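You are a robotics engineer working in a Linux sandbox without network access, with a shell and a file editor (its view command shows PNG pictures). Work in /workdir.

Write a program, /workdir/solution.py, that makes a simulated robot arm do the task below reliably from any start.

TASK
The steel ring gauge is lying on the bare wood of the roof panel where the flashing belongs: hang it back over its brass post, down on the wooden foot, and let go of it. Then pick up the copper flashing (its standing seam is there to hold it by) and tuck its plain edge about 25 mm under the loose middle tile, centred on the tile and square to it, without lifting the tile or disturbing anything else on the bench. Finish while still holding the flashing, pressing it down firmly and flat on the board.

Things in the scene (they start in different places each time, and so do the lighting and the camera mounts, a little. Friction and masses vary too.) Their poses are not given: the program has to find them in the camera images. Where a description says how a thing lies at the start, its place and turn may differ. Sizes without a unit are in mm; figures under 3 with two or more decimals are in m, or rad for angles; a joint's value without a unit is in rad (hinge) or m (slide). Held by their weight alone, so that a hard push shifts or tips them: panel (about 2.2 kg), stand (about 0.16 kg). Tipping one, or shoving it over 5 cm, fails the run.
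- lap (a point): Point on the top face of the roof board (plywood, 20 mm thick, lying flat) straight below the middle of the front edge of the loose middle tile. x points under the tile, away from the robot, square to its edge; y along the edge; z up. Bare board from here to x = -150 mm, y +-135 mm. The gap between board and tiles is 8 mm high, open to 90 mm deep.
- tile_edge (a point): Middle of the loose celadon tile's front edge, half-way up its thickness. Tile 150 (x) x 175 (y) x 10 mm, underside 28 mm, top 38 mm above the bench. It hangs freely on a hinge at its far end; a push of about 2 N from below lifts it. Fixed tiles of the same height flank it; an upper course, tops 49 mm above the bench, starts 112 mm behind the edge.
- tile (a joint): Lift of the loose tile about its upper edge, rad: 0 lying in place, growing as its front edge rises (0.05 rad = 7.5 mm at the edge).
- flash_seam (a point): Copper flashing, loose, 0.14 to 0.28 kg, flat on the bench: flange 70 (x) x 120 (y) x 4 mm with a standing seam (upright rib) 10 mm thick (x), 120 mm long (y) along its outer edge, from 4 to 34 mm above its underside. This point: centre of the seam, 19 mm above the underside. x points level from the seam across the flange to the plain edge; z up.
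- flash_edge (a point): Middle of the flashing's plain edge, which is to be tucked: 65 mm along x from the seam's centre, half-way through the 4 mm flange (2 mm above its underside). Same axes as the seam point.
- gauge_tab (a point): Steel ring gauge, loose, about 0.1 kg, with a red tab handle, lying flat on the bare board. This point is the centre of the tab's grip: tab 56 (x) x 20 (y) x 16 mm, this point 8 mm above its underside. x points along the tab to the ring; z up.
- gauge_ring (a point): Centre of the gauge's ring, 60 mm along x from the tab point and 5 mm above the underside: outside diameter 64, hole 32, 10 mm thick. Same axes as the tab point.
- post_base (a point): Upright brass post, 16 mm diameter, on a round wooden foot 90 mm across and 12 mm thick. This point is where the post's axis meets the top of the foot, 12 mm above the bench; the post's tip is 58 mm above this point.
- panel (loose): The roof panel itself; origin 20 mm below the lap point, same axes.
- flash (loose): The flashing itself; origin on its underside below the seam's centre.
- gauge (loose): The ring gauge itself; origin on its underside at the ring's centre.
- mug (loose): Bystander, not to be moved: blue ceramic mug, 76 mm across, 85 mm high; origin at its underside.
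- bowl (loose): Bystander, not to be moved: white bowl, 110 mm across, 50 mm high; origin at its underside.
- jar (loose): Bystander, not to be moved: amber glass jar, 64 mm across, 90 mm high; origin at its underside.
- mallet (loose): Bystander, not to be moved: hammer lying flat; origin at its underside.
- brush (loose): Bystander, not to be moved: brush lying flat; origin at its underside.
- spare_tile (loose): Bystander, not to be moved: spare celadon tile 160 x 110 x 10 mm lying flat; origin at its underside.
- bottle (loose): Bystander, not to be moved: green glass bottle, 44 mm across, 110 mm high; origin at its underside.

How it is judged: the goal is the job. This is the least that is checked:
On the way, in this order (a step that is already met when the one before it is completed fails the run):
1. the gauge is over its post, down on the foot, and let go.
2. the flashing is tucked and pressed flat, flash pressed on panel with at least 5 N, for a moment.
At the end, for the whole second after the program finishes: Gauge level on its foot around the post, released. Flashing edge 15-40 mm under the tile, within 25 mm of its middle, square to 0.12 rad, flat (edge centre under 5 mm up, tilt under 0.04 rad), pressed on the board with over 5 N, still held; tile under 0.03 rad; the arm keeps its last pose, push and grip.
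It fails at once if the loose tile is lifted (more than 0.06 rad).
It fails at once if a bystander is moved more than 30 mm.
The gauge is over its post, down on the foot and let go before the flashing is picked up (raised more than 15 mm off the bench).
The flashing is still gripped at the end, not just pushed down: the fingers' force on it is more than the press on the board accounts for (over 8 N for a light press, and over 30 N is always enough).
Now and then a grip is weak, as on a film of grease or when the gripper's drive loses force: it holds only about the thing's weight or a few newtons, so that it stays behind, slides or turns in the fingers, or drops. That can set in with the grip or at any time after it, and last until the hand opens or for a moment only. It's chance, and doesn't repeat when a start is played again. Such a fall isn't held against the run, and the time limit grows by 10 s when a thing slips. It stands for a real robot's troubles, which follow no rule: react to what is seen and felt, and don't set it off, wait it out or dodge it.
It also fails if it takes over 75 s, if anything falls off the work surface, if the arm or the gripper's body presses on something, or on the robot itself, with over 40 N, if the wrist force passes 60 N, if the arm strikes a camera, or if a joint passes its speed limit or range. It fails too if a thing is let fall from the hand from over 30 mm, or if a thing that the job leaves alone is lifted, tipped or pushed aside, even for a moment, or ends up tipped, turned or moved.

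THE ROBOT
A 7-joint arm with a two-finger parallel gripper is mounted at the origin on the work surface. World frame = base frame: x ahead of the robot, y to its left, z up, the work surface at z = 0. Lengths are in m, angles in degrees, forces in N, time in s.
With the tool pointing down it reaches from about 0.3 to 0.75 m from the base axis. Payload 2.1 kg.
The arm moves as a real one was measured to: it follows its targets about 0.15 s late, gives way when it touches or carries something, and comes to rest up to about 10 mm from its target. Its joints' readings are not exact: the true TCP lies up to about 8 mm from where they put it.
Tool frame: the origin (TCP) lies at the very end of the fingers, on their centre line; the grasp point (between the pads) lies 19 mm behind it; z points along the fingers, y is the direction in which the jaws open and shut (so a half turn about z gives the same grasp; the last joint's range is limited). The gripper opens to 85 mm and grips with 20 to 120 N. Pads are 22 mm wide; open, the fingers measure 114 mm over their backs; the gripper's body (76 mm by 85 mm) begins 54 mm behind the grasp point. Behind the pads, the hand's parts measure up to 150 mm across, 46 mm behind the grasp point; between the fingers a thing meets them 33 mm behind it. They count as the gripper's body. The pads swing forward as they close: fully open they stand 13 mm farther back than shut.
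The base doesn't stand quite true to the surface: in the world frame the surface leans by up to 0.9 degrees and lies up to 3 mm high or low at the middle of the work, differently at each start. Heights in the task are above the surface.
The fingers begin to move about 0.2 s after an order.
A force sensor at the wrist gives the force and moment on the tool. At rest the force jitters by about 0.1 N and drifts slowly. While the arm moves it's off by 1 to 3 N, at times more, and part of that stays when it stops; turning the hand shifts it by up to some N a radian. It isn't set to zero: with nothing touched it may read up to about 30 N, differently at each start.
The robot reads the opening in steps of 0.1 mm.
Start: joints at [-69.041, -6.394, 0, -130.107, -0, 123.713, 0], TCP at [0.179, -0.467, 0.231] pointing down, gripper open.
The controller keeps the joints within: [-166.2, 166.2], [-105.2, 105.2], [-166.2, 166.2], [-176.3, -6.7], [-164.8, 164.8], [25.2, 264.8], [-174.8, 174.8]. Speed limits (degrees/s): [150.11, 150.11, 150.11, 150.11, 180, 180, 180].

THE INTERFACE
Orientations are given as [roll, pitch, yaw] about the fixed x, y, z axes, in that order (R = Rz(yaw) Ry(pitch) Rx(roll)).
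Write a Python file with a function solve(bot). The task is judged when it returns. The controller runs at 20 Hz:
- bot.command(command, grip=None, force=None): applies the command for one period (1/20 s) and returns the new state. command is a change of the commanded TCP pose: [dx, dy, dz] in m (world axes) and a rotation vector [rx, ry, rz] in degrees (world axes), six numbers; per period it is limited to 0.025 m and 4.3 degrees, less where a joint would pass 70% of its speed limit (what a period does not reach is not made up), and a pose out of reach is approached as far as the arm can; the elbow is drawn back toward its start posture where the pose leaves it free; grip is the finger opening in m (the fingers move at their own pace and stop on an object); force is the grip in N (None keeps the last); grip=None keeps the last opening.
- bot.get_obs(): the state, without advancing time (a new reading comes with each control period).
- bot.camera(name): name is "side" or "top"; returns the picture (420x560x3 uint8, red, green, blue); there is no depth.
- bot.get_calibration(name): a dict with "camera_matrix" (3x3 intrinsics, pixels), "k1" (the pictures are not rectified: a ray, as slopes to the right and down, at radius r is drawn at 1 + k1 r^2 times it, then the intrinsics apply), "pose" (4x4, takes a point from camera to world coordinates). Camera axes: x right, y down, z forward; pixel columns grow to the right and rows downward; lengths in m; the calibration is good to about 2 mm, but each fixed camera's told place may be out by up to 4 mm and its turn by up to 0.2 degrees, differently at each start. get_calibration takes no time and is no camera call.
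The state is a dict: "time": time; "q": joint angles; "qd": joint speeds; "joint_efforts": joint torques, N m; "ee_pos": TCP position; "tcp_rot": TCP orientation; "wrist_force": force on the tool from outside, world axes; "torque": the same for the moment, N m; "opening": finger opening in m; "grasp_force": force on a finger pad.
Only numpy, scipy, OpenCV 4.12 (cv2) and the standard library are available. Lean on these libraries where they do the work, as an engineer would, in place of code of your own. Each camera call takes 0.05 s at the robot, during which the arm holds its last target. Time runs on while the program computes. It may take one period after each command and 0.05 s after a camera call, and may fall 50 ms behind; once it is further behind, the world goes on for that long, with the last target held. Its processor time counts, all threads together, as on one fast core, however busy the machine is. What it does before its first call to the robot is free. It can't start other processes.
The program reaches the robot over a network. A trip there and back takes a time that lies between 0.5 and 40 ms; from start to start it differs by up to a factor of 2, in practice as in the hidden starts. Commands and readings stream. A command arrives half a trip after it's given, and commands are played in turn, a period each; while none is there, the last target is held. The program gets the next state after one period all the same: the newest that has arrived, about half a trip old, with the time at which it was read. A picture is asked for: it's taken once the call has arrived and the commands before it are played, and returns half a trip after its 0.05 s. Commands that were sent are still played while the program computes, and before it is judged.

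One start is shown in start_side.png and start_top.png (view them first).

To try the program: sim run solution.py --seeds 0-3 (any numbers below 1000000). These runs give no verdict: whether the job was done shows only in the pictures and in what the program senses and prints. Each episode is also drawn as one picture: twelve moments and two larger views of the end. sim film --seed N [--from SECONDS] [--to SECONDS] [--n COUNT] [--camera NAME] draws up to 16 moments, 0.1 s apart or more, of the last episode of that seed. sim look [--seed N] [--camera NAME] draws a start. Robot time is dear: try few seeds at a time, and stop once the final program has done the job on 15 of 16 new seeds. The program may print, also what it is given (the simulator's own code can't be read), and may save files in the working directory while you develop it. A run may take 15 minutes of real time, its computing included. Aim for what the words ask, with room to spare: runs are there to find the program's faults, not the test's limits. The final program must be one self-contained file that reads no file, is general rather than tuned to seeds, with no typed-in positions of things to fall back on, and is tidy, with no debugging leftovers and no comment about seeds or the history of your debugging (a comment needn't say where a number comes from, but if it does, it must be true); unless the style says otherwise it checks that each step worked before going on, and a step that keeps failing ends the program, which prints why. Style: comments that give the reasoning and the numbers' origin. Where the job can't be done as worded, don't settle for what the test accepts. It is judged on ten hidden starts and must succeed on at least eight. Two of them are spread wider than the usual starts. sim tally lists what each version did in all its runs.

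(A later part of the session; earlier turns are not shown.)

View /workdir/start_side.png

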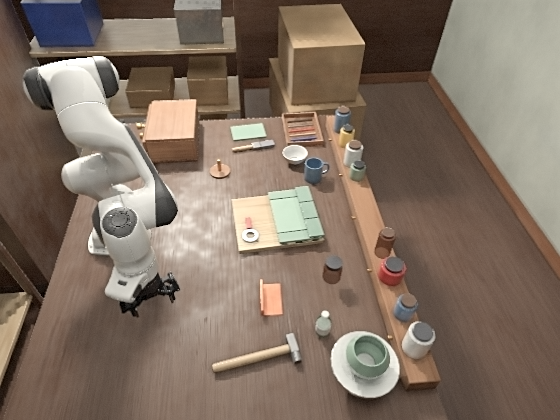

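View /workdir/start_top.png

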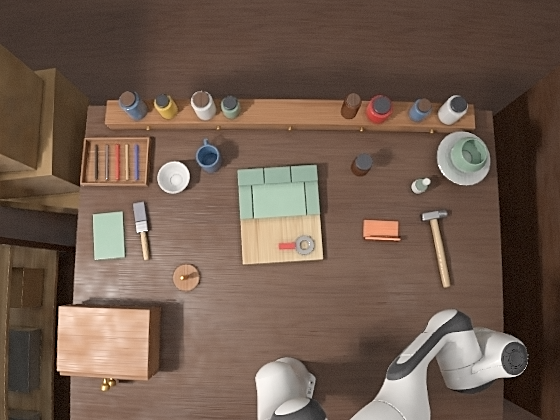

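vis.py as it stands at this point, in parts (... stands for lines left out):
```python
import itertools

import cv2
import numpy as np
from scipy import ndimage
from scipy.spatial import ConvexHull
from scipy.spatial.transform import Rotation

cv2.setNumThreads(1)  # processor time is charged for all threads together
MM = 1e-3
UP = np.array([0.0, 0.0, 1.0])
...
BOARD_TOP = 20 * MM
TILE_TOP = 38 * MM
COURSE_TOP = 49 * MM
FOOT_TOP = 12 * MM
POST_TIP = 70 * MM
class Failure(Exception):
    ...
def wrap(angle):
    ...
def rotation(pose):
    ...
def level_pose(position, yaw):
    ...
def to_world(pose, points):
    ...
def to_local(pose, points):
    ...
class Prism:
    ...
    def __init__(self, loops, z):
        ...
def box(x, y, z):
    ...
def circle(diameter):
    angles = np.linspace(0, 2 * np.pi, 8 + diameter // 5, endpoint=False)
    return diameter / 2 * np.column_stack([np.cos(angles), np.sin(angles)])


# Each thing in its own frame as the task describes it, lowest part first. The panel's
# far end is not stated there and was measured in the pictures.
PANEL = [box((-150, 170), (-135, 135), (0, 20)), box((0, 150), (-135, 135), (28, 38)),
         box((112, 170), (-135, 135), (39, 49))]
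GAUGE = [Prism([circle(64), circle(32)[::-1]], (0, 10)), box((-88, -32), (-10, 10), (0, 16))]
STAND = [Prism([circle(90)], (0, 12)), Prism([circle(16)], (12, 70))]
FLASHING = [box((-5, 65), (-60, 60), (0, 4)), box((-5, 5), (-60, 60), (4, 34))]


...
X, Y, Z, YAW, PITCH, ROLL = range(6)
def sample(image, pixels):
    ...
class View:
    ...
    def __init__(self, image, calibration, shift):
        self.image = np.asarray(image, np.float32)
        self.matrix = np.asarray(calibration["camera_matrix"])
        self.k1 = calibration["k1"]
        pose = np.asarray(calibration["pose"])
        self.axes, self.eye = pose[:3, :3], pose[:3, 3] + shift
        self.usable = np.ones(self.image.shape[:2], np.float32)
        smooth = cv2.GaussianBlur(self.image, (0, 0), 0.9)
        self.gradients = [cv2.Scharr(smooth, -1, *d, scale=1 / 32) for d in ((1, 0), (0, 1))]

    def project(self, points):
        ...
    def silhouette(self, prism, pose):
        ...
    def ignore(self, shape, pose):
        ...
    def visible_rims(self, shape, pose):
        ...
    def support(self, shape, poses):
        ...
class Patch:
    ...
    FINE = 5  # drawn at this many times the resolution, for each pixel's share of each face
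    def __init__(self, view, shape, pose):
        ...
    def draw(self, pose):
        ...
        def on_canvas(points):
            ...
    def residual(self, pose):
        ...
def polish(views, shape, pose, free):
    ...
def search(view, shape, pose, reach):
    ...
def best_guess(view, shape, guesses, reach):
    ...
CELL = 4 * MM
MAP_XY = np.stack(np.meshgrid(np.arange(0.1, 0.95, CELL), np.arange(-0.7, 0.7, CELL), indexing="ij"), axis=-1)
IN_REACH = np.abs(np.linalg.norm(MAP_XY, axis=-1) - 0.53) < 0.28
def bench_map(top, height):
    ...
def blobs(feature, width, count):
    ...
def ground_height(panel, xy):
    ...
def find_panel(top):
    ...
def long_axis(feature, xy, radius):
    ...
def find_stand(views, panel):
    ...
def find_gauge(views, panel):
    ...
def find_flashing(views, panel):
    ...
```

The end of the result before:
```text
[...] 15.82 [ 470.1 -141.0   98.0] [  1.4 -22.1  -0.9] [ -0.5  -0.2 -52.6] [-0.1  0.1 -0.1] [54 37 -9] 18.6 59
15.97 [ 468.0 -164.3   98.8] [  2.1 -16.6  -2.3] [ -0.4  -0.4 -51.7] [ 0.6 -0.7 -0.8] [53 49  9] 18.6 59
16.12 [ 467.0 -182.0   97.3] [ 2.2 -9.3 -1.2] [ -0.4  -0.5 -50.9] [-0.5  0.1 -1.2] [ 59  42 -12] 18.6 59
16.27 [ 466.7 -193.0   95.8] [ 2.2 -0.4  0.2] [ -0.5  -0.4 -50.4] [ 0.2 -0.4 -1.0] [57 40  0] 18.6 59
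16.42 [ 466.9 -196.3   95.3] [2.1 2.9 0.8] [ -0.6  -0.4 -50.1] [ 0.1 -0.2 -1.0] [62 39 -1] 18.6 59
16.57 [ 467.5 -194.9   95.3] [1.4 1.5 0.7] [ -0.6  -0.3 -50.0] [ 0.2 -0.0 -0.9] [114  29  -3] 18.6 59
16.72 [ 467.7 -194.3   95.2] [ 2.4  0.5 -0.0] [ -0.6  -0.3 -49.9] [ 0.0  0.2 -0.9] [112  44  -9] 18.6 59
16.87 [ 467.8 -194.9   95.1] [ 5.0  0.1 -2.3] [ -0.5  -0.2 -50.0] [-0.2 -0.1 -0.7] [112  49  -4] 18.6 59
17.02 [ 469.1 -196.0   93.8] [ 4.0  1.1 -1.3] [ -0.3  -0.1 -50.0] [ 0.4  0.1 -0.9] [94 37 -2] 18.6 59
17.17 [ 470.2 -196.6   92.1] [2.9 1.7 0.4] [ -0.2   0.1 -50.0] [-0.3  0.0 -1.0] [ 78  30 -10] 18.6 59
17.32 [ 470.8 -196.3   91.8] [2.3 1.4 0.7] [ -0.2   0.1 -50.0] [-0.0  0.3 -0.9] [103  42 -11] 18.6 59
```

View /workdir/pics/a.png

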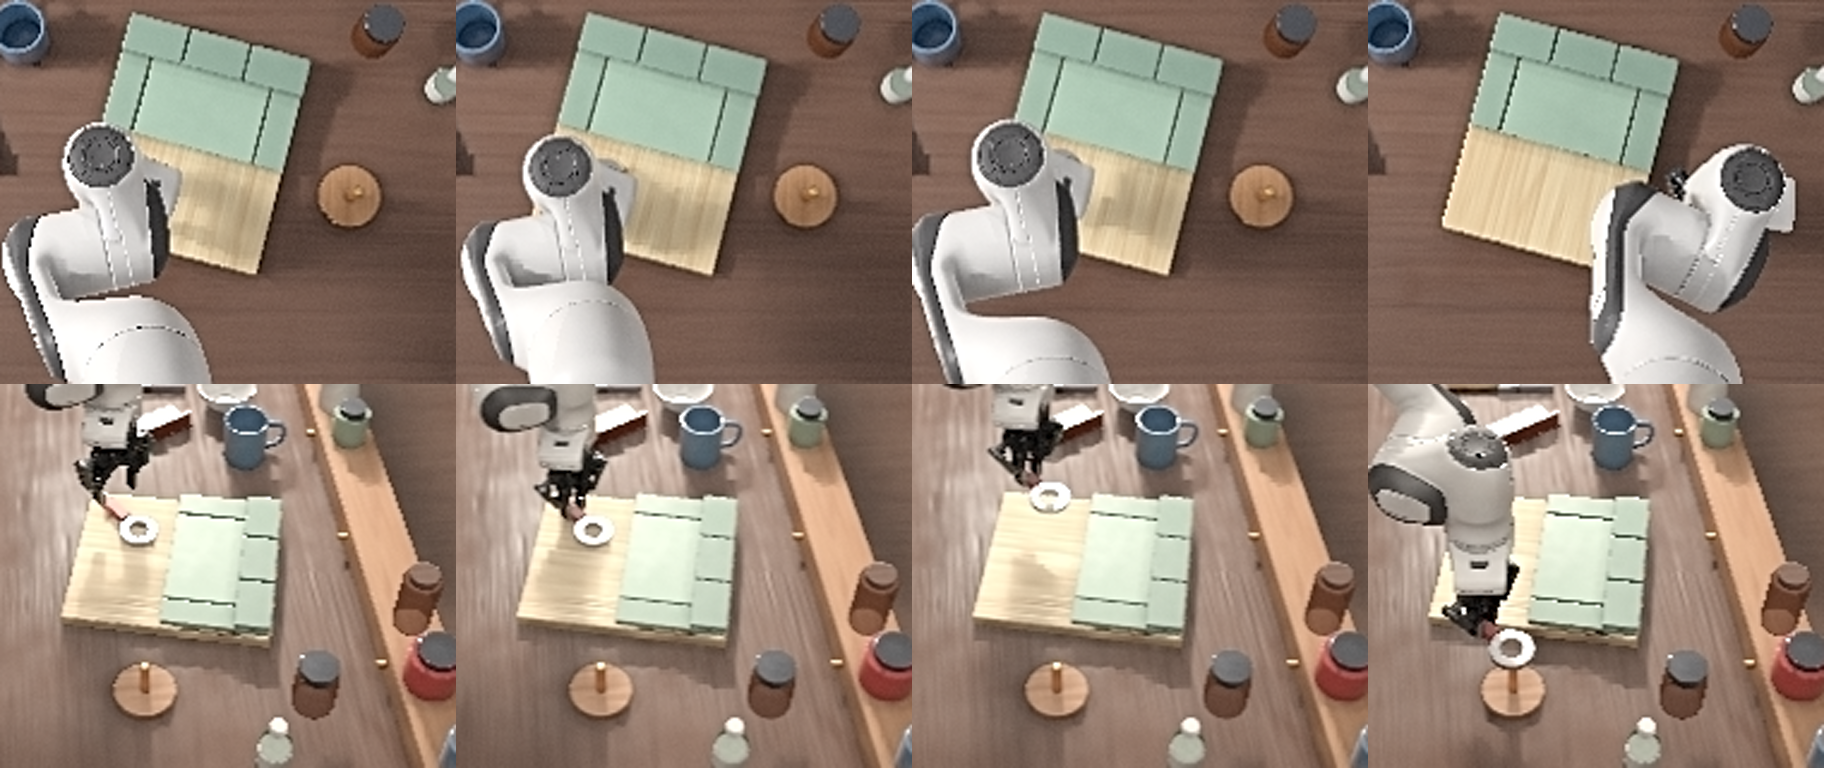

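```bash
cd /workdir; python3 - <<'E'
import numpy as np
q=np.radians([-69.041,-6.394,0,-130.107,0,123.713,0])
a=[0,0,0,.0825,-.0825,0,.088];d=[.333,0,.316,0,.384,0,.107];al=np.array([0,-1,1,1,-1,1,1])*np.pi/2
T=np.eye(4)
for i in range(7):
    c,s,ca,sa=np.cos(q[i]),np.sin(q[i]),np.cos(al[i]),np.sin(al[i])
    T=T@np.array([[c,-s,0,a[i]],[s*ca,c*ca,-sa,-d[i]*sa],[s*sa,c*sa,ca,d[i]*ca],[0,0,0,1]])
print(T[:3,3], T[2,3]-.231)
s=open('vis.py').read()
s=s.replace("(-150, 170)","(-150, 168)").replace("(112, 170)","(112, 168)").replace("< x < 170","< x < 168").replace("-85 * MM","-84 * MM")
s=s.replace("self.image = np.asarray(image, np.float32)","self.image = cv2.GaussianBlur(np.float32(image), (0, 0), 0.5)  # evens out sharpening halos").replace("(0, 0), 0.9)","(0, 0), 0.75)")
s=s.replace("import itertools\n","import itertools\nfrom collections import deque\n")
open('vis.py','w').write(s)
E
OPENBLAS_NUM_THREADS=1 python3 tv.py 0 12
cat > ctl.py <<'E'


def panel_distance(panel, xy):
    """Distance from the panel's outline, zero inside it."""
    local = (xy - panel[:2]) @ rotation(panel)[:2, :2]
    return np.linalg.norm(local - np.clip(local, (-150 * MM, -135 * MM), (168 * MM, 135 * MM)), axis=-1)


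def free_space(top, panel, stand):
    """Map of the distance to the nearest thing on the bench, the stand not counted."""
    red, green, _ = cv2.split(np.log(cv2.GaussianBlur(top.image, (0, 0), 1) + 5)
                              - np.log(cv2.medianBlur(np.uint8(top.image), 81) + np.float32(5)))
    unlike_bench = np.float32((np.abs(red - green) > 0.12) | (green > 0.35))  # other hue, or much lighter
    taken = np.zeros(MAP_XY.shape[:2], bool)
    for height in (0.0, 80 * MM):  # a thing's height is unknown, so allow for low and tall
        taken |= sample(unlike_bench, top.project(np.dstack([MAP_XY, height + 0.0 * taken]))) > 0.5
    taken &= (np.linalg.norm(MAP_XY - stand[:2], axis=-1) > 75 * MM) & (panel_distance(panel, MAP_XY) > 25 * MM)
    taken = ndimage.binary_opening(taken) | (panel_distance(panel, MAP_XY) == 0)
    return ndimage.distance_transform_edt(~taken) * CELL


# ---------------------------------------------------------------- the arm

PERIOD = 0.05
GRIP_FORCE = 80.0
JAW_OPENING = 52 * MM  # 16 mm to spare on either side of the tab, yet slim beside the tiles
SENSOR_HEIGHT = 175 * MM  # force sensor above the TCP, from the moments of a fingertip contact
TRAVEL_HEIGHT = 140 * MM  # the tallest bystander is 110 mm


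class Setback(Exception):
    """A step went wrong in a way that a fresh look and a new grasp may mend."""


class Arm:
    """Motion and touch. Hand poses are the TCP's, with zero pitch and roll pointing down.

    Joint friction leaves the hand some 5 mm off its target, differently for each
    direction of travel. So the target sent is the wanted pose plus a `trim` that
    integrates the error in the readings or, in contact, the error in force.
    """

    def __init__(self, bot):
        self.bot = bot
        self.state = bot.get_obs()
        self.home = self.pose
        self.sent = self.pose
        self.trim = np.zeros(6)
        self.wanted = deque([self.pose] * 4, maxlen=4)  # the oldest is where the late arm should be now
        self.wrenches = deque(maxlen=5)
        self.zero = np.zeros(6)
        self.grip, self.grip_force = None, GRIP_FORCE

    @property
    def pose(self):
        roll, pitch, yaw = np.radians(self.state["tcp_rot"])
        q = np.radians(self.state["q"])
        wound = q[0] + q[2] - q[6]  # yaw is not wrapped, so that it tells how far the wrist is wound
        return np.array([*self.state["ee_pos"], wound + wrap(yaw - wound), pitch, wrap(roll - np.pi)])

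    @property
    def opening(self):
        return self.state["opening"]

    def tare(self):
        self.zero = np.mean(self.wrenches, axis=0)

    def load(self, readings=1):
        """Force and moment about the TCP since the last tare, in world axes."""
        wrench = np.mean(list(self.wrenches)[-readings:], axis=0) - self.zero
        return wrench[:3], wrench[3:] + np.cross(SENSOR_HEIGHT * UP, wrench[:3])

    def step(self, pose=None, tracked=(1, 1, 1, 1, 1, 1)):
        """One control period towards `pose`, correcting the `tracked` components."""
        self.wanted.append(self.wanted[-1] if pose is None else np.array(pose))
        error = np.clip(self.wanted[0] - self.pose, -0.02, 0.02) * tracked
        # At speed the error is mostly lag, which is not worth trimming out.
        pace = np.linalg.norm((self.wanted[-1] - self.wanted[0]) * [1, 1, 1, 0.2, 0.2, 0.2]) / (3 * PERIOD)
        error /= 1 + (pace / 0.1) ** 2
        limit = np.array([25 * MM] * 3 + [np.radians(4)] * 3)
        self.trim = np.clip(self.trim + 0.17 * error, -limit, limit)
        change = self.wanted[-1] + self.trim + 0.4 * error - self.sent
        # Stay inside the controller's limits per period, as it would discard the excess.
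        change /= max(1, np.linalg.norm(change[:3]) / 0.024, np.linalg.norm(change[3:]) / np.radians(4.2))
        turn = Rotation.from_matrix(rotation(self.sent + change) @ rotation(self.sent).T)
        self.sent = self.sent + change
        self.state = self.bot.command([*change[:3], *turn.as_rotvec(degrees=True)],
                                      grip=self.grip, force=self.grip_force)
        self.wrenches.append(np.r_[self.state["wrist_force"], self.state["torque"]])

    def wait(self, seconds):
        """Hold the target as it is."""
        for _ in range(round(seconds / PERIOD)):
            self.step(tracked=0)

    def move(self, *waypoints, watch=lambda: None):
        """Pass through the waypoints, swinging about the base; `watch` is called each period."""
        def polar(p):
            return np.array([np.hypot(p[X], p[Y]), np.arctan2(p[Y], p[X]), *p[2:]])

        path = [polar(self.wanted[-1])]
        for goal in map(polar, waypoints):
            out, swing, rise, yaw, pitch, roll = goal - path[-1]
            seconds = max(np.hypot(out, swing * max(goal[0], path[-1][0])) / 0.4, abs(rise) / 0.2,
                          abs(yaw) / 1.35, abs(yaw - swing) / 1.9, np.hypot(pitch, roll) / 0.7, PERIOD)
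            path += list(np.linspace(path[-1], goal, int(np.ceil(seconds / PERIOD)) + 1)[1:])
        ramp = min(8, len(path) + 2)  # a running mean eases the start, the corners and the stop
        padded = np.pad(path[1:], ((0, ramp - 1), (0, 0)), mode="edge")
        window = deque([path[0]] * ramp, maxlen=ramp)
        for point in padded:
            window.append(point)
            radius, bearing, *rest = np.mean(window, axis=0)
            self.step([radius * np.cos(bearing), radius * np.sin(bearing), *rest])
            watch()

    def travel(self, goal, watch=lambda: None):
        """Go up, across above everything on the bench, and down to the goal."""
        start, end = self.wanted[-1].copy(), goal.copy()
        start[Z], end[Z] = max(start[Z], TRAVEL_HEIGHT), max(end[Z], TRAVEL_HEIGHT)
        self.move(start, end, goal, watch=watch)

    def settle(self, tolerance=1.5 * MM):
        """Wait, for a second at most, until the readings stay at the wanted pose."""
        close = 0
        for _ in range(20):
            self.step()
            close = close + 1 if np.linalg.norm((self.wanted[-1] - self.pose)[:3]) < tolerance else 0
            if close == 4:
                return

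    def descend(self, lowest, speed=0.025):
        """Go down until something stops the hand (True) or `lowest` is reached (False).

        A touch is 4 N with the hand stalled, as motion alone can put 3 N on the sensor.
        """
        pose = self.wanted[-1].copy()
        while self.pose[Z] > lowest:
            before = self.pose[Z]
            pose[Z] -= speed * PERIOD
            self.step(pose)
            push = self.load()[0][Z]
            stalled = before - self.pose[Z] < 0.5 * speed * PERIOD
            if push > 10 or (push > 4 and stalled) or self.pose[Z] - pose[Z] > 15 * MM:
                pose[Z] = self.pose[Z]
                self.wanted.extend([pose] * 4)
                return True
        return False

    def back_off(self, height):
        """Rise a little from a touch. The trim for going down is of no use going up."""
        pose = self.wanted[-1].copy()
        pose[Z] = self.pose[Z] + height
        self.trim[:3] = 2 * MM * UP
        self.wanted.extend([pose] * 4)
        for _ in range(20):
            self.step()
            if self.pose[Z] > pose[Z] - 1.5 * MM:
                return

    def set_jaws(self, opening):
        """Order an opening and wait until the fingers have started and stopped."""
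        self.grip, self.grip_force = opening, GRIP_FORCE
        recent = deque(maxlen=3)
        for count in range(40):
            self.step(tracked=int(count < 5 and opening == 0))
            recent.append(self.opening)
            if count >= 8 and np.ptp(recent) < 0.3 * MM:
                return


def wrist_yaw(position, yaw):
    """The equal of this yaw that winds the last joint least, and that joint's angle."""
    bearing = np.arctan2(position[Y], position[X])
    return bearing + wrap(yaw - bearing), abs(wrap(yaw - bearing))


WRIST_LIMIT = np.radians(165)  # 10 degrees inside the last joint's range

# The shut hand about the TCP, generously: fingers, knuckles, body and wrist.
HAND = [box((-16, 16), (-28, 28), (0, 45)), box((-24, 24), (-68, 68), (45, 110)),
        Prism([circle(100)], (73, 180)), Prism([circle(170)], (180, 400))]


class Hold:
    """How a thing sits in the hand: the link between its seen pose and the hand's read one."""

    def __init__(self, shape, width, grasp_point, turn):
        self.shape, self.width = shape, width
        self.grasp_point = np.array(grasp_point)  # the TCP in the thing's frame
        self.turn = turn  # the hand's yaw less the thing's
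        self.skew = np.zeros(3)  # the arm's readings less the cameras'

    def hand_pose(self, thing):
        position = to_world(thing, self.grasp_point) + self.skew
        axes = rotation(thing) @ rotation(level_pose(UP, self.turn))
        yaw, pitch, roll = Rotation.from_matrix(axes).as_euler("ZYX")
        return np.array([*position, wrist_yaw(position, yaw)[0], pitch, roll])

    def thing_pose(self, hand, droop=0.0):
        """`droop` is a turn in the fingers, which can only be about the jaws' axis."""
        axes = rotation(hand) @ Rotation.from_euler("YZ", [droop, -self.turn]).as_matrix()
        return np.r_[hand[:3] - self.skew - axes @ self.grasp_point, Rotation.from_matrix(axes).as_euler("ZYX")]

    def winding(self, thing):
        hand = self.hand_pose(thing)
        return wrist_yaw(hand, hand[YAW])[1]


# ---------------------------------------------------------------- the job

ATTEMPTS = 4
TUCK_DEPTH = 25 * MM
FLANGE_REACH = 65 * MM  # from the seam's centre to the plain edge


class Job:
    def __init__(self, bot):
        self.bot, self.arm = bot, Arm(bot)
        self.shifts = {"top": np.zeros(3), "side": np.zeros(3)}
        self.hold = None

        # Each camera's told pose is some millimetres out. Shifting both until they
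        # agree on the panel averages the errors and gives them one common frame.
        top, side = self.view("top"), self.view("side")
        from_top = find_panel(top)
        from_side, _ = polish([side], PANEL, search(side, PANEL, from_top, 24 * MM)[0], [X, Y, YAW])
        self.panel = (from_top + from_side) / 2
        self.shifts = {"top": (self.panel - from_top)[:3], "side": (self.panel - from_side)[:3]}
        top.eye, side.eye = top.eye + self.shifts["top"], side.eye + self.shifts["side"]
        self.side_eye = side.eye
        self.locate([top, side])

    def view(self, name):
        return View(self.bot.camera(name), self.bot.get_calibration(name), self.shifts[name])

    def report(self, message):
        print(f"{self.arm.state['time']:5.1f} s  {message}")

    def locate(self, views):
        self.stand = find_stand(views, self.panel)
        self.gauge = find_gauge(views, self.panel)
        self.flashing = find_flashing(views, self.panel)
        self.room = free_space(views[0], self.panel, self.stand)
        dbg(self, 'P', self.panel, 'S', self.stand, 'G', self.gauge, 'F', self.flashing, DBG[-3:])

    def survey(self):
        """Take the open hand back out of the cameras' way and find everything afresh."""
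        self.arm.grip = JAW_OPENING
        self.arm.travel(self.arm.home)
        views = [self.view("top"), self.view("side")]
        self.panel, _ = polish(views, PANEL, find_panel(views[0]), [X, Y, YAW])
        self.locate(views)

    def room_at(self, points):
        cells = (np.asarray(points)[:, :2] - MAP_XY[0, 0]) / CELL
        return ndimage.map_coordinates(self.room, cells.T, order=1).min()

    def view_past_hand(self):
        """The side picture without the hand. From the top the arm hides what it holds."""
        view = self.view("side")
        view.ignore(HAND, self.arm.pose - np.r_[self.hold.skew, 0, 0, 0])
        return view

    # -- holding things

    def check_held(self):
        if self.arm.opening < self.hold.width / 2:
            raise Setback("it slipped out of the fingers")

    def grasp(self, thing, height):
        """Feel down to what lies beside the handle, rise clear of it and close."""
        arm, hold = self.arm, self.hold
        hand = hold.hand_pose(thing)
        arm.grip = JAW_OPENING
        arm.travel(hand + np.r_[(height + 14 * MM) * UP, 0, 0, 0])  # heights may be 14 mm out in all
        arm.settle(2 * MM)
        arm.tare()
        if not arm.descend(hand[Z] - 30 * MM, speed=0.03):
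            raise Setback("felt nothing where the thing should lie")
        dbg(self, 'touch', arm.pose - hand, arm.load()[0])
        arm.back_off(5.5 * MM)  # from this opening the pads swing 3.5 mm forward
        arm.set_jaws(0.0)
        dbg(self, 'closed', arm.pose - hand, arm.load()[0], arm.opening * 1e3, arm.state['grasp_force'])
        if abs(arm.opening - hold.width) > 4 * MM:
            width = arm.opening
            arm.set_jaws(JAW_OPENING)
            raise Setback(f"the fingers closed to {width / MM:.0f} mm, not on the handle")
        self.renew_weak_grip()
        hold.skew[Z] += arm.pose[Z] - hand[Z]

    def grip_is_weak(self):
        return self.arm.state["grasp_force"] < GRIP_FORCE / 2

    def renew_weak_grip(self):
        """With the thing resting on something, grip it anew if the pads report little force."""
        for _ in range(ATTEMPTS):
            if not self.grip_is_weak():
                return
            self.report("the grip is weak: gripping anew")
            self.arm.set_jaws(self.hold.width + 16 * MM)
            self.arm.set_jaws(0.0)
        raise Failure("the gripper does not build up its force")

    def sight_held(self, free):
        """See where the held thing is and correct the hold; returns how far it has turned in it."""
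        hold, view, hand = self.hold, self.view_past_hand(), self.arm.pose
        self.check_held()
        expected = hold.thing_pose(hand)
        pose, support = search(view, hold.shape, expected, 21 * MM)
        droops = np.radians([-90, -75, -60, -45, -30, -15, 15, 30, 45, 60, 75, 90])
        turned = [search(view, hold.shape, hold.thing_pose(hand, droop), 9 * MM)[1] for droop in droops]
        pose, misfit = polish([view], hold.shape, pose, free)
        tilted, _ = polish([view], hold.shape, pose, [X, Y, PITCH if hold.shape is GAUGE else ROLL])
        dbg(self, 'sight', pose - expected, 'sup', support * 100, np.array(turned) * 100, 'mis', misfit * 100, 'tilt', tilted - pose)
        if support < 0.2:
            return False
        hold.turn -= pose[YAW] - expected[YAW]
        hold.skew += (hold.thing_pose(hand) - pose)[:3]
        return True

    # -- the gauge

    def plan_gauge(self):
        """Choose which way round to grasp the tab and which way it will point on the stand.

        The side camera must see the ring beside the hand, tab and hand need room
        on the bench, and the wrist must stay in its range.
        """
        to_camera = np.arctan2(*(self.side_eye - self.stand[:3])[[Y, X]])
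        footprint = np.array([(-90, 0, 0), (-60, -30, 0), (-60, 30, 0), (-60, -55, 0), (-60, 55, 0)]) * MM
        options = []
        for turn, aspect in itertools.product((0, np.pi), np.radians(np.arange(-120, 121, 10))):
            hold = Hold(GAUGE, 20 * MM, (-60 * MM, 0, 2 * MM), turn)
            hung = level_pose(self.stand[:3] + FOOT_TOP * UP, to_camera + aspect)
            start, end = hold.hand_pose(self.gauge), hold.hand_pose(hung)
            cost = (0.3 * abs(end[YAW] - start[YAW]) + 3 * max(0, abs(aspect) - np.radians(80))
                    + 200 * max(0, 35 * MM - self.room_at(to_world(hung, footprint)))
                    + 100 * max(0, abs(np.hypot(end[X], end[Y]) - 0.53) - 0.17)
                    + 100 * max(0, max(hold.winding(self.gauge), hold.winding(hung)) - WRIST_LIMIT))
            options.append((cost, hold, hung))
        dbg(self, 'plan', min(options, key=lambda option: option[0])[::2])
        return min(options, key=lambda option: option[0])[1:]

    def sight_gauge(self):
        if not self.sight_held([X, Y]):
            self.lay_gauge_down()
            raise Setback("the gauge turned in the fingers")

    def lay_gauge_down(self):
        """Put a gauge that may hang ring-down on a clear spot of the bench.

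        Backing away while going down, with the lightest grip, lets the ring drag
        behind and turn the gauge level again before it is let go.
        """
        arm, hold = self.arm, self.hold
        room = np.minimum(self.room, np.linalg.norm(MAP_XY - self.stand[:2], axis=-1) - 45 * MM)
        merit = np.minimum(room, 120 * MM) - 0.1 * np.linalg.norm(MAP_XY - arm.pose[:2], axis=-1)
        merit[(np.abs(np.linalg.norm(MAP_XY, axis=-1) - 0.52) > 0.15) | (MAP_XY[..., X] < 0.33)] = -np.inf
        spot = MAP_XY[np.unravel_index(merit.argmax(), merit.shape)]
        bearing = np.arctan2(spot[Y], spot[X])
        yaw = np.clip(arm.pose[YAW], bearing - 2.4, bearing + 2.4)
        ahead = rotation(level_pose(UP, yaw - hold.turn))[:, X]
        down = np.array([*spot, hold.skew[Z] + 2 * MM]) - 45 * MM * ahead
        arm.travel(level_pose(down + 80 * MM * ahead + 110 * MM * UP, yaw), watch=self.check_held)
        arm.grip_force = 20.0
        arm.settle(4 * MM)
        arm.tare()
        for point in np.linspace(arm.wanted[-1], level_pose(down + 15 * MM * UP, yaw), 30):
            arm.step(point)
            if arm.load()[0][Z] > 25:
                break
        arm.descend(down[Z], speed=0.03)
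        arm.set_jaws(JAW_OPENING)

    def hang_gauge(self):
        arm = self.arm
        self.hold, hung = self.plan_gauge()
        hold = self.hold

        def over_post(height, short=0.0):
            """Hand pose for the ring's underside this far above the post's tip."""
            return hold.hand_pose(level_pose(to_world(hung, [-short, 0, POST_TIP - FOOT_TOP + height]), hung[YAW]))

        self.grasp(self.gauge, 16 * MM)
        # Look first from where even a drooping gauge cannot have reached the post.
        arm.travel(over_post(50 * MM, short=40 * MM), watch=self.check_held)
        arm.settle(4 * MM)
        self.sight_gauge()
        arm.move(over_post(25 * MM), over_post(15 * MM), watch=self.check_held)
        arm.settle()
        self.sight_gauge()
        for _ in range(3):
            arm.move(over_post(12 * MM), watch=self.check_held)
            arm.settle()
            arm.tare()
            blocked = (arm.descend(over_post(-12 * MM)[Z], speed=0.02)
                       or arm.descend(over_post(-42 * MM)[Z], speed=0.04))
            self.check_held()
            if not blocked:
                break
            # The moment tells where the tip bears on the ring; move the hole that way.
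            arm.wait(0.25)
            force, moment = arm.load(4)
            miss = np.cross(UP, moment) / max(force[Z], 1) + rotation(hung) @ hold.grasp_point * [1, 1, 0]
            self.report("the ring met the post's tip")
            dbg(self, 'blocked', arm.pose - over_post(0), force, miss * 1e3)
            arm.back_off(over_post(12 * MM)[Z] - arm.pose[Z])
            hold.skew += 8 * MM * miss / np.linalg.norm(miss)
        else:
            self.lay_gauge_down()
            raise Setback("the ring would not go over the post")
        arm.descend(hold.hand_pose(hung)[Z] - 15 * MM, speed=0.02)
        dbg(self, 'foot', arm.pose - hold.hand_pose(hung), arm.load()[0])
        arm.set_jaws(40 * MM)
        arm.back_off(4 * MM)
        arm.move(over_post(50 * MM))
        view = self.view_past_hand()
        seen, support = search(view, GAUGE, hung, 21 * MM)
        dbg(self, 'hung', seen - hung, support * 100)
        if support < 0.2 or np.linalg.norm(seen - hung) > 15 * MM:
            raise Setback("the gauge is not clearly seen on its foot")

    def gauge_is_hung(self):
        offset = self.gauge[:3] - self.stand[:3] - FOOT_TOP * UP
        return np.linalg.norm(offset[:2]) < 14 * MM and abs(offset[Z]) < 8 * MM

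    # -- the flashing

    def on_board(self, depth, height=0.0, pitch=0.0):
        """Pose of the flashing, square to the tile, with its edge `depth` under it."""
        return np.array([*to_world(self.panel, [depth - FLANGE_REACH, 0, BOARD_TOP + height]),
                         self.panel[YAW], pitch, 0.0])

    def bearing(self, readings):
        """The press on the board and the point of the flange (x, y) where it is centred."""
        force, moment = self.arm.load(readings)
        moment = moment + np.cross(self.hold.grasp_point, force)
        return force[Z], (np.cross(UP, moment) / max(force[Z], 1) @ rotation(self.panel))[:2]

    def bear_down(self, press, centre, pose=None):
        """One period of pressing, tilting the hand so that the press centres `centre` ahead of the seam."""
        arm = self.arm
        push, point = self.bearing(2)
        arm.trim[Z] -= np.clip(0.15 * MM * (press - push), -MM, MM)  # the arm gives about 1 mm per newton
        if push > 2:
            lever = rotation(self.panel) @ [point[X] - centre, point[Y], 0]
            tilt = np.cross(lever, UP) @ rotation(level_pose(UP, arm.pose[YAW]))
            arm.trim[[ROLL, PITCH]] += 0.03 * np.clip(tilt[:2], -0.06, 0.06)
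        arm.step(pose, tracked=0 if pose is None else (1, 1, 0, 1, 0, 0))

    def slide_to(self, depth):
        """Slide the flashing along the board, its edge bearing lightly; False if it jams."""
        arm = self.arm
        start, goal = arm.wanted[-1], arm.wanted[-1].copy()
        goal[[X, Y, YAW]] = self.hold.hand_pose(self.on_board(depth))[[X, Y, YAW]]
        count = int(np.linalg.norm((goal - start)[:2]) / (0.025 * PERIOD)) + 3
        for pose in [*np.linspace(start, goal, count), *[goal] * 6]:
            self.bear_down(5.0, 45 * MM, pose)
            force = arm.load(2)[0] @ rotation(self.panel)
            if depth > 0 and -force[X] > 6 + force[Z]:  # more than friction accounts for
                return False
        return True

    def measure_tuck(self):
        """Depth, offset and turn of the flashing that lies on the board, from one picture of both."""
        hold, view, hand = self.hold, self.view_past_hand(), self.arm.pose
        expected = level_pose([*hold.thing_pose(hand)[:2], BOARD_TOP], hold.thing_pose(hand)[YAW])
        view.ignore(PANEL[1:], self.panel)
        pose, support = search(view, FLASHING, expected, 9 * MM)
        pose, misfit = polish([view], FLASHING, pose, [X, Y, YAW])
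        hold.turn -= pose[YAW] - expected[YAW]
        hold.skew += (hold.thing_pose(hand) - pose)[:3]
        depth, offset, _ = to_local(self.panel, to_world(pose, [FLANGE_REACH, 0, 0]))
        dbg(self, 'tuck', pose - expected, support * 100, misfit * 100, 'depth', depth * 1e3, offset * 1e3, 'skew', hold.skew * 1e3)
        return depth, offset, wrap(pose[YAW] - self.panel[YAW])

    def tuck_flashing(self):
        arm = self.arm
        holds = [Hold(FLASHING, 10 * MM, (0, 0, 6 * MM), turn) for turn in (-np.pi / 2, np.pi / 2)]
        tucked = self.on_board(TUCK_DEPTH)
        self.hold = hold = min(holds, key=lambda h: (
            abs(h.hand_pose(self.flashing)[YAW] - h.hand_pose(tucked)[YAW])
            + abs(h.hand_pose(self.flashing)[YAW] - arm.pose[YAW])
            + 100 * (max(h.winding(self.flashing), h.winding(tucked)) > WRIST_LIMIT)))
        self.grasp(self.flashing, 28 * MM)

        nose_down = np.radians(1.5)
        arm.travel(hold.hand_pose(self.on_board(-30 * MM, 35 * MM, nose_down)), watch=self.check_held)
        arm.settle(3 * MM)
        self.sight_held([X, Y])
        arm.move(hold.hand_pose(self.on_board(-20 * MM, 15 * MM, nose_down)), watch=self.check_held)
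        arm.settle()
        arm.tare()
        arm.descend(hold.hand_pose(tucked)[Z] - 20 * MM, speed=0.02)
        self.check_held()
        dbg(self, 'board', arm.pose - hold.hand_pose(tucked), arm.load()[0])
        for _ in range(12):
            self.bear_down(8.0, 45 * MM)
        dbg(self, 'bearing', self.bearing(5)[0], self.bearing(5)[1] * 1e3)
        self.measure_tuck()
        ok = self.slide_to(TUCK_DEPTH)
        dbg(self, 'slid', ok, self.bearing(5)[0], self.bearing(5)[1] * 1e3)
        self.measure_tuck()
        for _ in range(40):
            self.bear_down(18.0, 22 * MM)
        dbg(self, 'bearing', self.bearing(5)[0], self.bearing(5)[1] * 1e3, arm.load(5)[0], hold.thing_pose(arm.pose))
        self.measure_tuck()

    def run(self):
        for name, action, done in (("hanging the gauge", self.hang_gauge, self.gauge_is_hung),
                                   ("tucking the flashing", self.tuck_flashing, lambda: False)):
            for _ in range(ATTEMPTS):
                try:
                    action()
                    break
                except Setback as setback:
                    self.report(f"{name}: {setback}")
                    self.survey()
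                    if done():
                        break
            else:
                raise Failure(f"{name} failed {ATTEMPTS} times")
            self.report(f"{name}: done")


def solve(bot):
    try:
        Job(bot).run()
    except Failure as failure:
        print(f"Stopped: {failure}")
E
cat >> rec.py <<'E'
np.set_printoptions(precision=1,suppress=True,linewidth=250)
def _f(a):
    if isinstance(a,np.ndarray) and a.shape==(6,): return str(np.r_[a[:3]*1e3,np.degrees(a[3:])])
    if isinstance(a,tuple): return ' '.join(map(_f,a))
    if isinstance(a,(float,np.floating)): return '%.1f'%a
    return str(a)
def dbg(job,*a): print('   .%.1f'%job.arm.state['time'],' '.join(' '.join(map(_f,a)).split()))
E
cat vis.py ctl.py rec.py > dev.py; sim run dev.py --seeds 0-1
```

```text
[ 0.17885269 -0.46692559  0.40471504] 0.1737150379000518
0 P [608.3  76.9   0.  -16.9] [-6.1  1.   0.   0. ] S [513.6 329.9   4.3   0. ] [30.1 55.4] G [539.1 164.5  21.4 110. ] [37.2 13.3] F [ 518.6 -333.3   -3.3  -93.3] [50.1 44.3 14.7 27.4 18.7 18.3] t 0.09 0.29
1 P [591.4 -67.2   0.   15.4] [  3.7 -13.9   0.   -0.4] S [574.6 343.9   0.2   0. ] [23.6 59.3] G [498.6 -10.3  21.2  66.7] [35.  18.3] F [ 547.3 -312.6    0.8    9.9] [44.  53.1 18.  13.1 20.8 18. ] t 0.11 0.29
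2 P [571.6 -10.3   0.  -13.9] [-1.1  1.6  0.   0.2] S [ 510.4 -241.9   -3.1    0. ] [28.9 62.5] G [525.3  46.4  25.9 -58.7] [39.9 27.2] F [593.5 304.9   0.9 116.1] [48.2 57.  55.2 19.  17.2 17. ] t 0.08 0.31
3 P [544.6  11.2   0.    3. ] [-0.  -4.4  0.   0.3] S [559.1 324.1  -0.8   0. ] [24.7 47. ] G [454.1  70.   16.3  66.2] [36.7 17.4] F [ 499.4 -200.9   -1.1 -103.1] [54.5 41.3 21.4 35.  16.  13. ] t 0.09 0.30
4 P [590.6 -76.7   0.  -14.5] [ 1.   4.2  0.  -0.1] S [ 531.5 -423.4   -1.4    0. ] [24.4 55.5] G [524.5 -32.9  18.6  94.8] [38.  13.5] F [556.  452.8   1.5 -77.5] [58.1 45.2 32.1 44.9 17.  16.7] t 0.08 0.29
5 P [576.3  99.2   0.   -7.3] [0.1 1.3 0.  0.5] S [ 393.  -251.8   -7.     0. ] [32.8 62. ] G [480.  175.2  21.2 104.4] [39.6 20.8] F [508.5 373.4   2.5 -16.5] [55.2 48.3 22.1 24.4 20.6 16.6] t 0.08 0.28
6 P [580.1  37.6   0.   -4.3] [ 4.2  5.1  0.  -0.4] S [538.6 282.5   1.1   0. ] [28.8 60.8] G [483.   65.7  22.5 -94.1] [33.6 18.2] F [ 453.3 -180.9    0.6 -109.4] [56.8 47.6 23.6 28.3 18.3 16.6] t 0.08 0.30
7 P [535.1   0.2   0.   -9.2] [-2.6  3.   0.   0.4] S [ 536.1 -421.1   -5.7    0. ] [26.6 57.2] G [486.2 -23.8  20.9 -64.3] [35.2 13. ] F [569.4 314.8   2.4 121.4] [45.4 53.7 37.4 15.1 19.4 13.6] t 0.07 0.26
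8 P [582.6  86.5   0.    9.8] [-2.6 -7.   0.   0.1] S [442.1 398.5  -0.2   0. ] [23.9 64.1] G [495.4 151.1  20.7  91. ] [49.7 14.2] F [ 442.6 -402.7    1.7  -37. ] [43.3 50.4 27.2 13.5 14.1 11. ] t 0.07 0.28
9 P [ 517.9 -103.6    0.     9.6] [-10.    2.4   0.    0. ] S [345.9 278.4   1.5   0. ] [29.9 58.5] G [ 479.1 -123.4   19.6    9.8] [35.3 15.5] F [ 388.9 -426.4    0.6   61.4] [40.4 61.2 39.  13.5 12.5 11.7] t 0.07 0.28
10 P [ 542.1 -106.4    0.   -12.2] [-1.6  7.8  0.  -0.1] S [448.7 405.9   8.    0. ] [26. 55.] G [ 469.8 -167.9   21.2  -50.3] [36.3 13.2] F [ 608.9 -335.3   -3.8 -135.9] [56.5 45.  17.6 29.5 15.4 15.1] t 0.09 0.29
11 P [494.8  42.1   0.  -16. ] [ 5.2  1.3  0.  -0.1] S [626.6 283.7   1.    0. ] [31.8 43.1] G [424.4 138.6  18.2  94.1] [42. 14.] F [ 430.9 -377.1   -0.9  -17. ] [47.9 45.3 13.8 22.3 16.9 16.7] t 0.08 0.26
seed 0: ran (35.94 s, 0.41 s of it while the program computed)
  peaks (forces smoothed over 0.04 s; joint_speed as a share of its limit): {'wrist_N': 16.07, 'joint_speed': 0.53}
  printed:
       .0.0 P [608.3 76.9 0. -16.9 0. 0. ] S [513.6 329.9 4.3 0. 0. 0. ] G [539.1 164.5 21.4 110. 0. 0. ] F [ 518.6 -333.3 -3.3 -93.3 0. 0. ] [array([30.1, 55.4], dtype=float32), array([37.2, 13.3]), array([50.1, 44.3, 14.7, 27.4, 18.7, 18.3])]
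       .0.0 plan 0.6 [513.6 329.9 16.3 -12.5 0. 0. ]
       .5.8 touch [-0.4 0.4 1.5 0. -0. 0.1] [-8.3 -2.4 9.8]
       .6.7 closed [-0.7 -0.1 8. 0. 0. -0.3] [ 0. -0.1 -0.8] 17.8 79.7
       .9.9 sight [-7.5 1. 0. 0. 0. 0. ] sup 51.2 [ 2. 2.1 2. 15. 22.2 29.5 33.3 17. 16.9 14. 15.1 13.6] mis 26.6 tilt [-0. 0.1 0. 0. -0. 0. ]
       .11.5 sight [ 0.2 -0.4 0. 0. 0. 0. ] sup 53.9 [ 0.7 0. 0.7 14.8 20.3 30.6 36.5 14.9 20.2 21.6 13.4 26.1] mis 24.9 tilt [-0.3 0.2 0. 0. 2. 0. ]
       .15.8 foot [-0.1 0.1 -1. 0.1 -0.1 0.2] [-0.4 -0.6 4.2]
       .17.5 hung [ 0. -3. 0. 0. 0. 0.] 51.4
     17.5 s  hanging the gauge: done
       .22.7 touch [-0.6 0.4 2.6 0. 0.1 -0. ] [-3.9 1.7 14.2]
       .23.6 closed [-1.3 0.9 8.6 0. -0.2 -0.1] [ 0. -0.4 -0.2] 8.6 81.5
       .27.2 sight [ -5.2 -19.8 0. 0. 0. 0. ] sup 15.9 [18.7 14.6 14. 13.7 13.1 14.5 16.4 6.9 2.8 3.3 13.3 11.5] mis 18.3 tilt [ 1.8 11.3 0. 0. 0. 7.8]
       .29.5 board [-45.6 13.2 1. 0. -0.1 1.4] [-4.1 0.6 10.3]
       .30.1 bearing 5.7 [27.4 -6.2]
       .30.1 tuck [ 2.1 9.6 0. -1.7 0. 0. ] 12.2 11.2 depth -21.5 7.8 skew [-2.1 -9.6 9.8]
       .32.5 slid True 5.5 [27.2 30.8]
       .32.5 tuck [-1.2 0.2 0. -0.3 0. 0. ] 6.9 13.4 depth 25.7 -0.4 skew [-1. -9.9 9.2]
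       .34.6 bearing 18.0 [28.3 1.5] [-4.4 1.2 18. ] [570.1 88.1 19.1 -17. 0.7 0.2]
       .34.6 tuck [-5.8 -0.4 0. 5. 0. 0. ] 6.1 13.6 depth 19.6 3.0 skew [ 4.8 -9.5 8.4]
     34.6 s  tucking the flashing: done
    TAG 34469068
seed 1: stopped at 85.00 s: out of time (85.0 s, 1.69 s of it while the program computed)
  peaks (forces smoothed over 0.04 s; joint_speed as a share of its limit): {'wrist_N': 16.38, 'joint_speed': 0.6}
  printed:
       .0.0 P [591.4 -67.2 0. 15.4 0. 0. ] S [574.6 343.9 0.2 0. 0. 0. ] G [498.6 -10.3 21.2 66.7 0. 0. ] F [ 547.3 -312.6 0.8 9.9 0. 0. ] [array([23.6, 59.3], dtype=float32), array([35. , 18.3]), array([44. , 53.1, 18. , 13.1, 20.8, 18. ])]
       .0.0 plan 1.8 [574.6 343.9 12.2 15.3 0. 0. ]
       .5.4 touch [-0.1 0.6 -1.9 -0.1 -0.1 0.1] [-7.6 1.8 16.1]
       .6.2 closed [-0.2 -0.2 4.8 0.1 -0.1 -0.4] [-0.2 -0. -0.2] 18.0 76.8
       .9.4 sight [ 22.2 -18.7 0. 0. 0. 0. ] sup 22.0 [ 0.3 0.8 1. 2.8 6.3 13.7 22.2 24.6 14.1 9.3 6.1 4. ] mis 49.8 tilt [ 0.3 -0.5 0. 0. 2.3 0. ]
       .11.1 sight [24.1 -4.5 0. 0. 0. 0. ] sup 26.4 [ 1.6 0.8 0.5 4.5 6.8 12.3 17.9 16.9 11.2 9.6 31.6 16.6] mis 60.0 tilt [-1.1 1.5 0. 0. 6.8 0. ]
       .15.4 foot [ 0.3 0.2 1.1 0. -0.1 0. ] [-0.5 -1. 4.3]
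       .17.1 hung [-21. 9. 0. 0. 0. 0.] 32.8
     17.1 s  hanging the gauge: the gauge is not clearly seen on its foot
       .20.4 P [591.5 -67.6 0. 15.6 0. 0. ] S [574.7 343.2 0.8 0. 0. 0. ] G [524.9 362.7 6. 12.9 0. 0. ] F [ 547.6 -312.6 -0. 10. 0. 0. ] [array([23.2, 52.2], dtype=float32), array([60.4, 24.3]), array([42.7, 53.6, 17.5, 13. , 26.6, 18. ])]
       .20.4 plan 5.2 [ 574.7 343.2 12.8 -214.7 0. 0. ]
       .27.0 touch [ 0. 0.2 -6.1 -0. -0.1 0. ] [-4.6 -2.9 13.5]
       .27.9 closed [-1.7 -0.3 0.1 0.1 -0.3 0.2] [-0.2 0.5 0.5] 18.1 77.8
       .31.6 sight [-11.6 15.6 0. 0. 0. 0. ] sup 19.9 [ 0.3 0.4 0.9 4.4 6.3 18.2 14.2 20. 11.4 10.3 5.3 2.5] mis 38.1 tilt [-0. -0.9 0. 0. -4.9 0. ]
     36.0 s  hanging the gauge: the gauge turned in the fingers
       .39.9 P [591.4 -67.4 0. 15.5 0. 0. ] S [574.6 343.9 0.2 0. 0. 0. ] G [510.7 195.1 1.3 145.7 0. 0. ] F [ 547.2 -313.1 1.1 10.2 0. 0. ] [array([23.4, 59.2], dtype=float32), array([68.4, 17.8]), array([43.8, 53.5, 18. , 13.1, 25. , 18.1])]
       .39.9 plan 2.3 [574.6 343.9 12.2 15.3 0. 0. ]
       .46.4 touch [-0. 0.2 -2.4 -0. -0. 0. ] [-2.7 -0.6 7.5]
       .47.3 closed [-1.5 -0.4 4.3 0. 0.1 -0.2] [-0.6 0.2 1. ] 17.7 80.0
       .50.6 sight [-11.1 -11. 0. 0. 0. 0. ] sup 21.7 [ 1.6 0.5 1.6 2.8 5.1 12.6 19.9 21.4 11.3 8.9 7.2 1.7] mis 27.6 tilt [0.7 0.7 0. 0. 5.3 0. ]
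       .52.3 sight [16. -5.1 0. 0. 0. 0. ] sup 25.7 [ 2.1 0.7 0.4 3.7 4.5 14.4 17.3 14.9 11.3 8.6 30.5 15.5] mis 50.1 tilt [-7.9 3. 0. 0. 3.9 0. ]
     54.4 s  the ring met the post's tip
       .54.4 blocked [ 1. 0.9 5.4 -0. -0.5 0.2] [-0.6 -0.5 4.7] [-15. -20.2 0. ]
     56.7 s  the ring met the post's tip
       .56.7 blocked [-0.2 -0.8 6.5 -0.1 -0.1 -0.1] [-0.5 -0.6 2.7] [10. 5.4 0. ]
     58.9 s  the ring met the post's tip
       .58.9 blocked [-1.8 -1.9 6.7 0.1 0.6 -0.3] [ 0.1 -0.2 3.5] [-10.2 -13.9 0. ]
     63.5 s  hanging the gauge: the ring would not go over the post
       .67.0 P [591.4 -67.5 0. 15.5 0. 0. ] S [574.5 343.8 0.4 0. 0. 0. ] G [416.3 317.5 2.2 15. 0. 0. ] F [ 547.3 -312.9 1.1 9.8 0. 0. ] [array([23.2, 58.7], dtype=float32), array([67.3, 14. ]), array([42.5, 53.6, 17.5, 13.2, 25.5, 18.1])]
       .67.0 plan 1.6 [574.5 343.8 12.4 15.3 0. 0. ]
       .73.0 touch [-0.5 0.1 -1.9 0.1 0.2 0. ] [-4.7 -5. 8.5]
       .73.9 closed [-0.7 -0.9 5.3 -0. -0.3 0.2] [-0.2 -0.1 -1.2] 17.7 81.9
       .76.4 sight [1.7 0.7 0. 0. 0. 0. ] sup 24.1 [ 1.6 0.7 0.9 3.9 7.3 17.5 19.8 26.3 15.4 13.1 6.8 1.5] mis 34.0 tilt [ 0.2 -0.3 0. 0. 3.5 0. ]
       .78.0 sight [19.9 -8.3 0. 0. 0. 0. ] sup 24.7 [ 1.9 1.4 1.4 4.6 5.1 13.6 18.1 13.6 11.6 11.4 31.2 16.7] mis 51.7 tilt [0.3 4.1 0. 0. 9. 0. ]
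     80.6 s  the ring met the post's tip
       .80.6 blocked [ 2.5 2.1 0.2 -0. -0.4 0.3] [-0.6 -0.6 4.4] [ -4.1 -19.9 0. ]
     83.2 s  the ring met the post's tip
       .83.2 blocked [ 2.9 1.7 -0.1 0. -0.5 0.1] [-0.9 -0.7 4.7] [ 3.4 -6.1 0. ]
seed 0 drawn, picture: /workdir/pics/film_15_0.png
seed 1 drawn, picture: /workdir/pics/film_15_1.png
2 run
```

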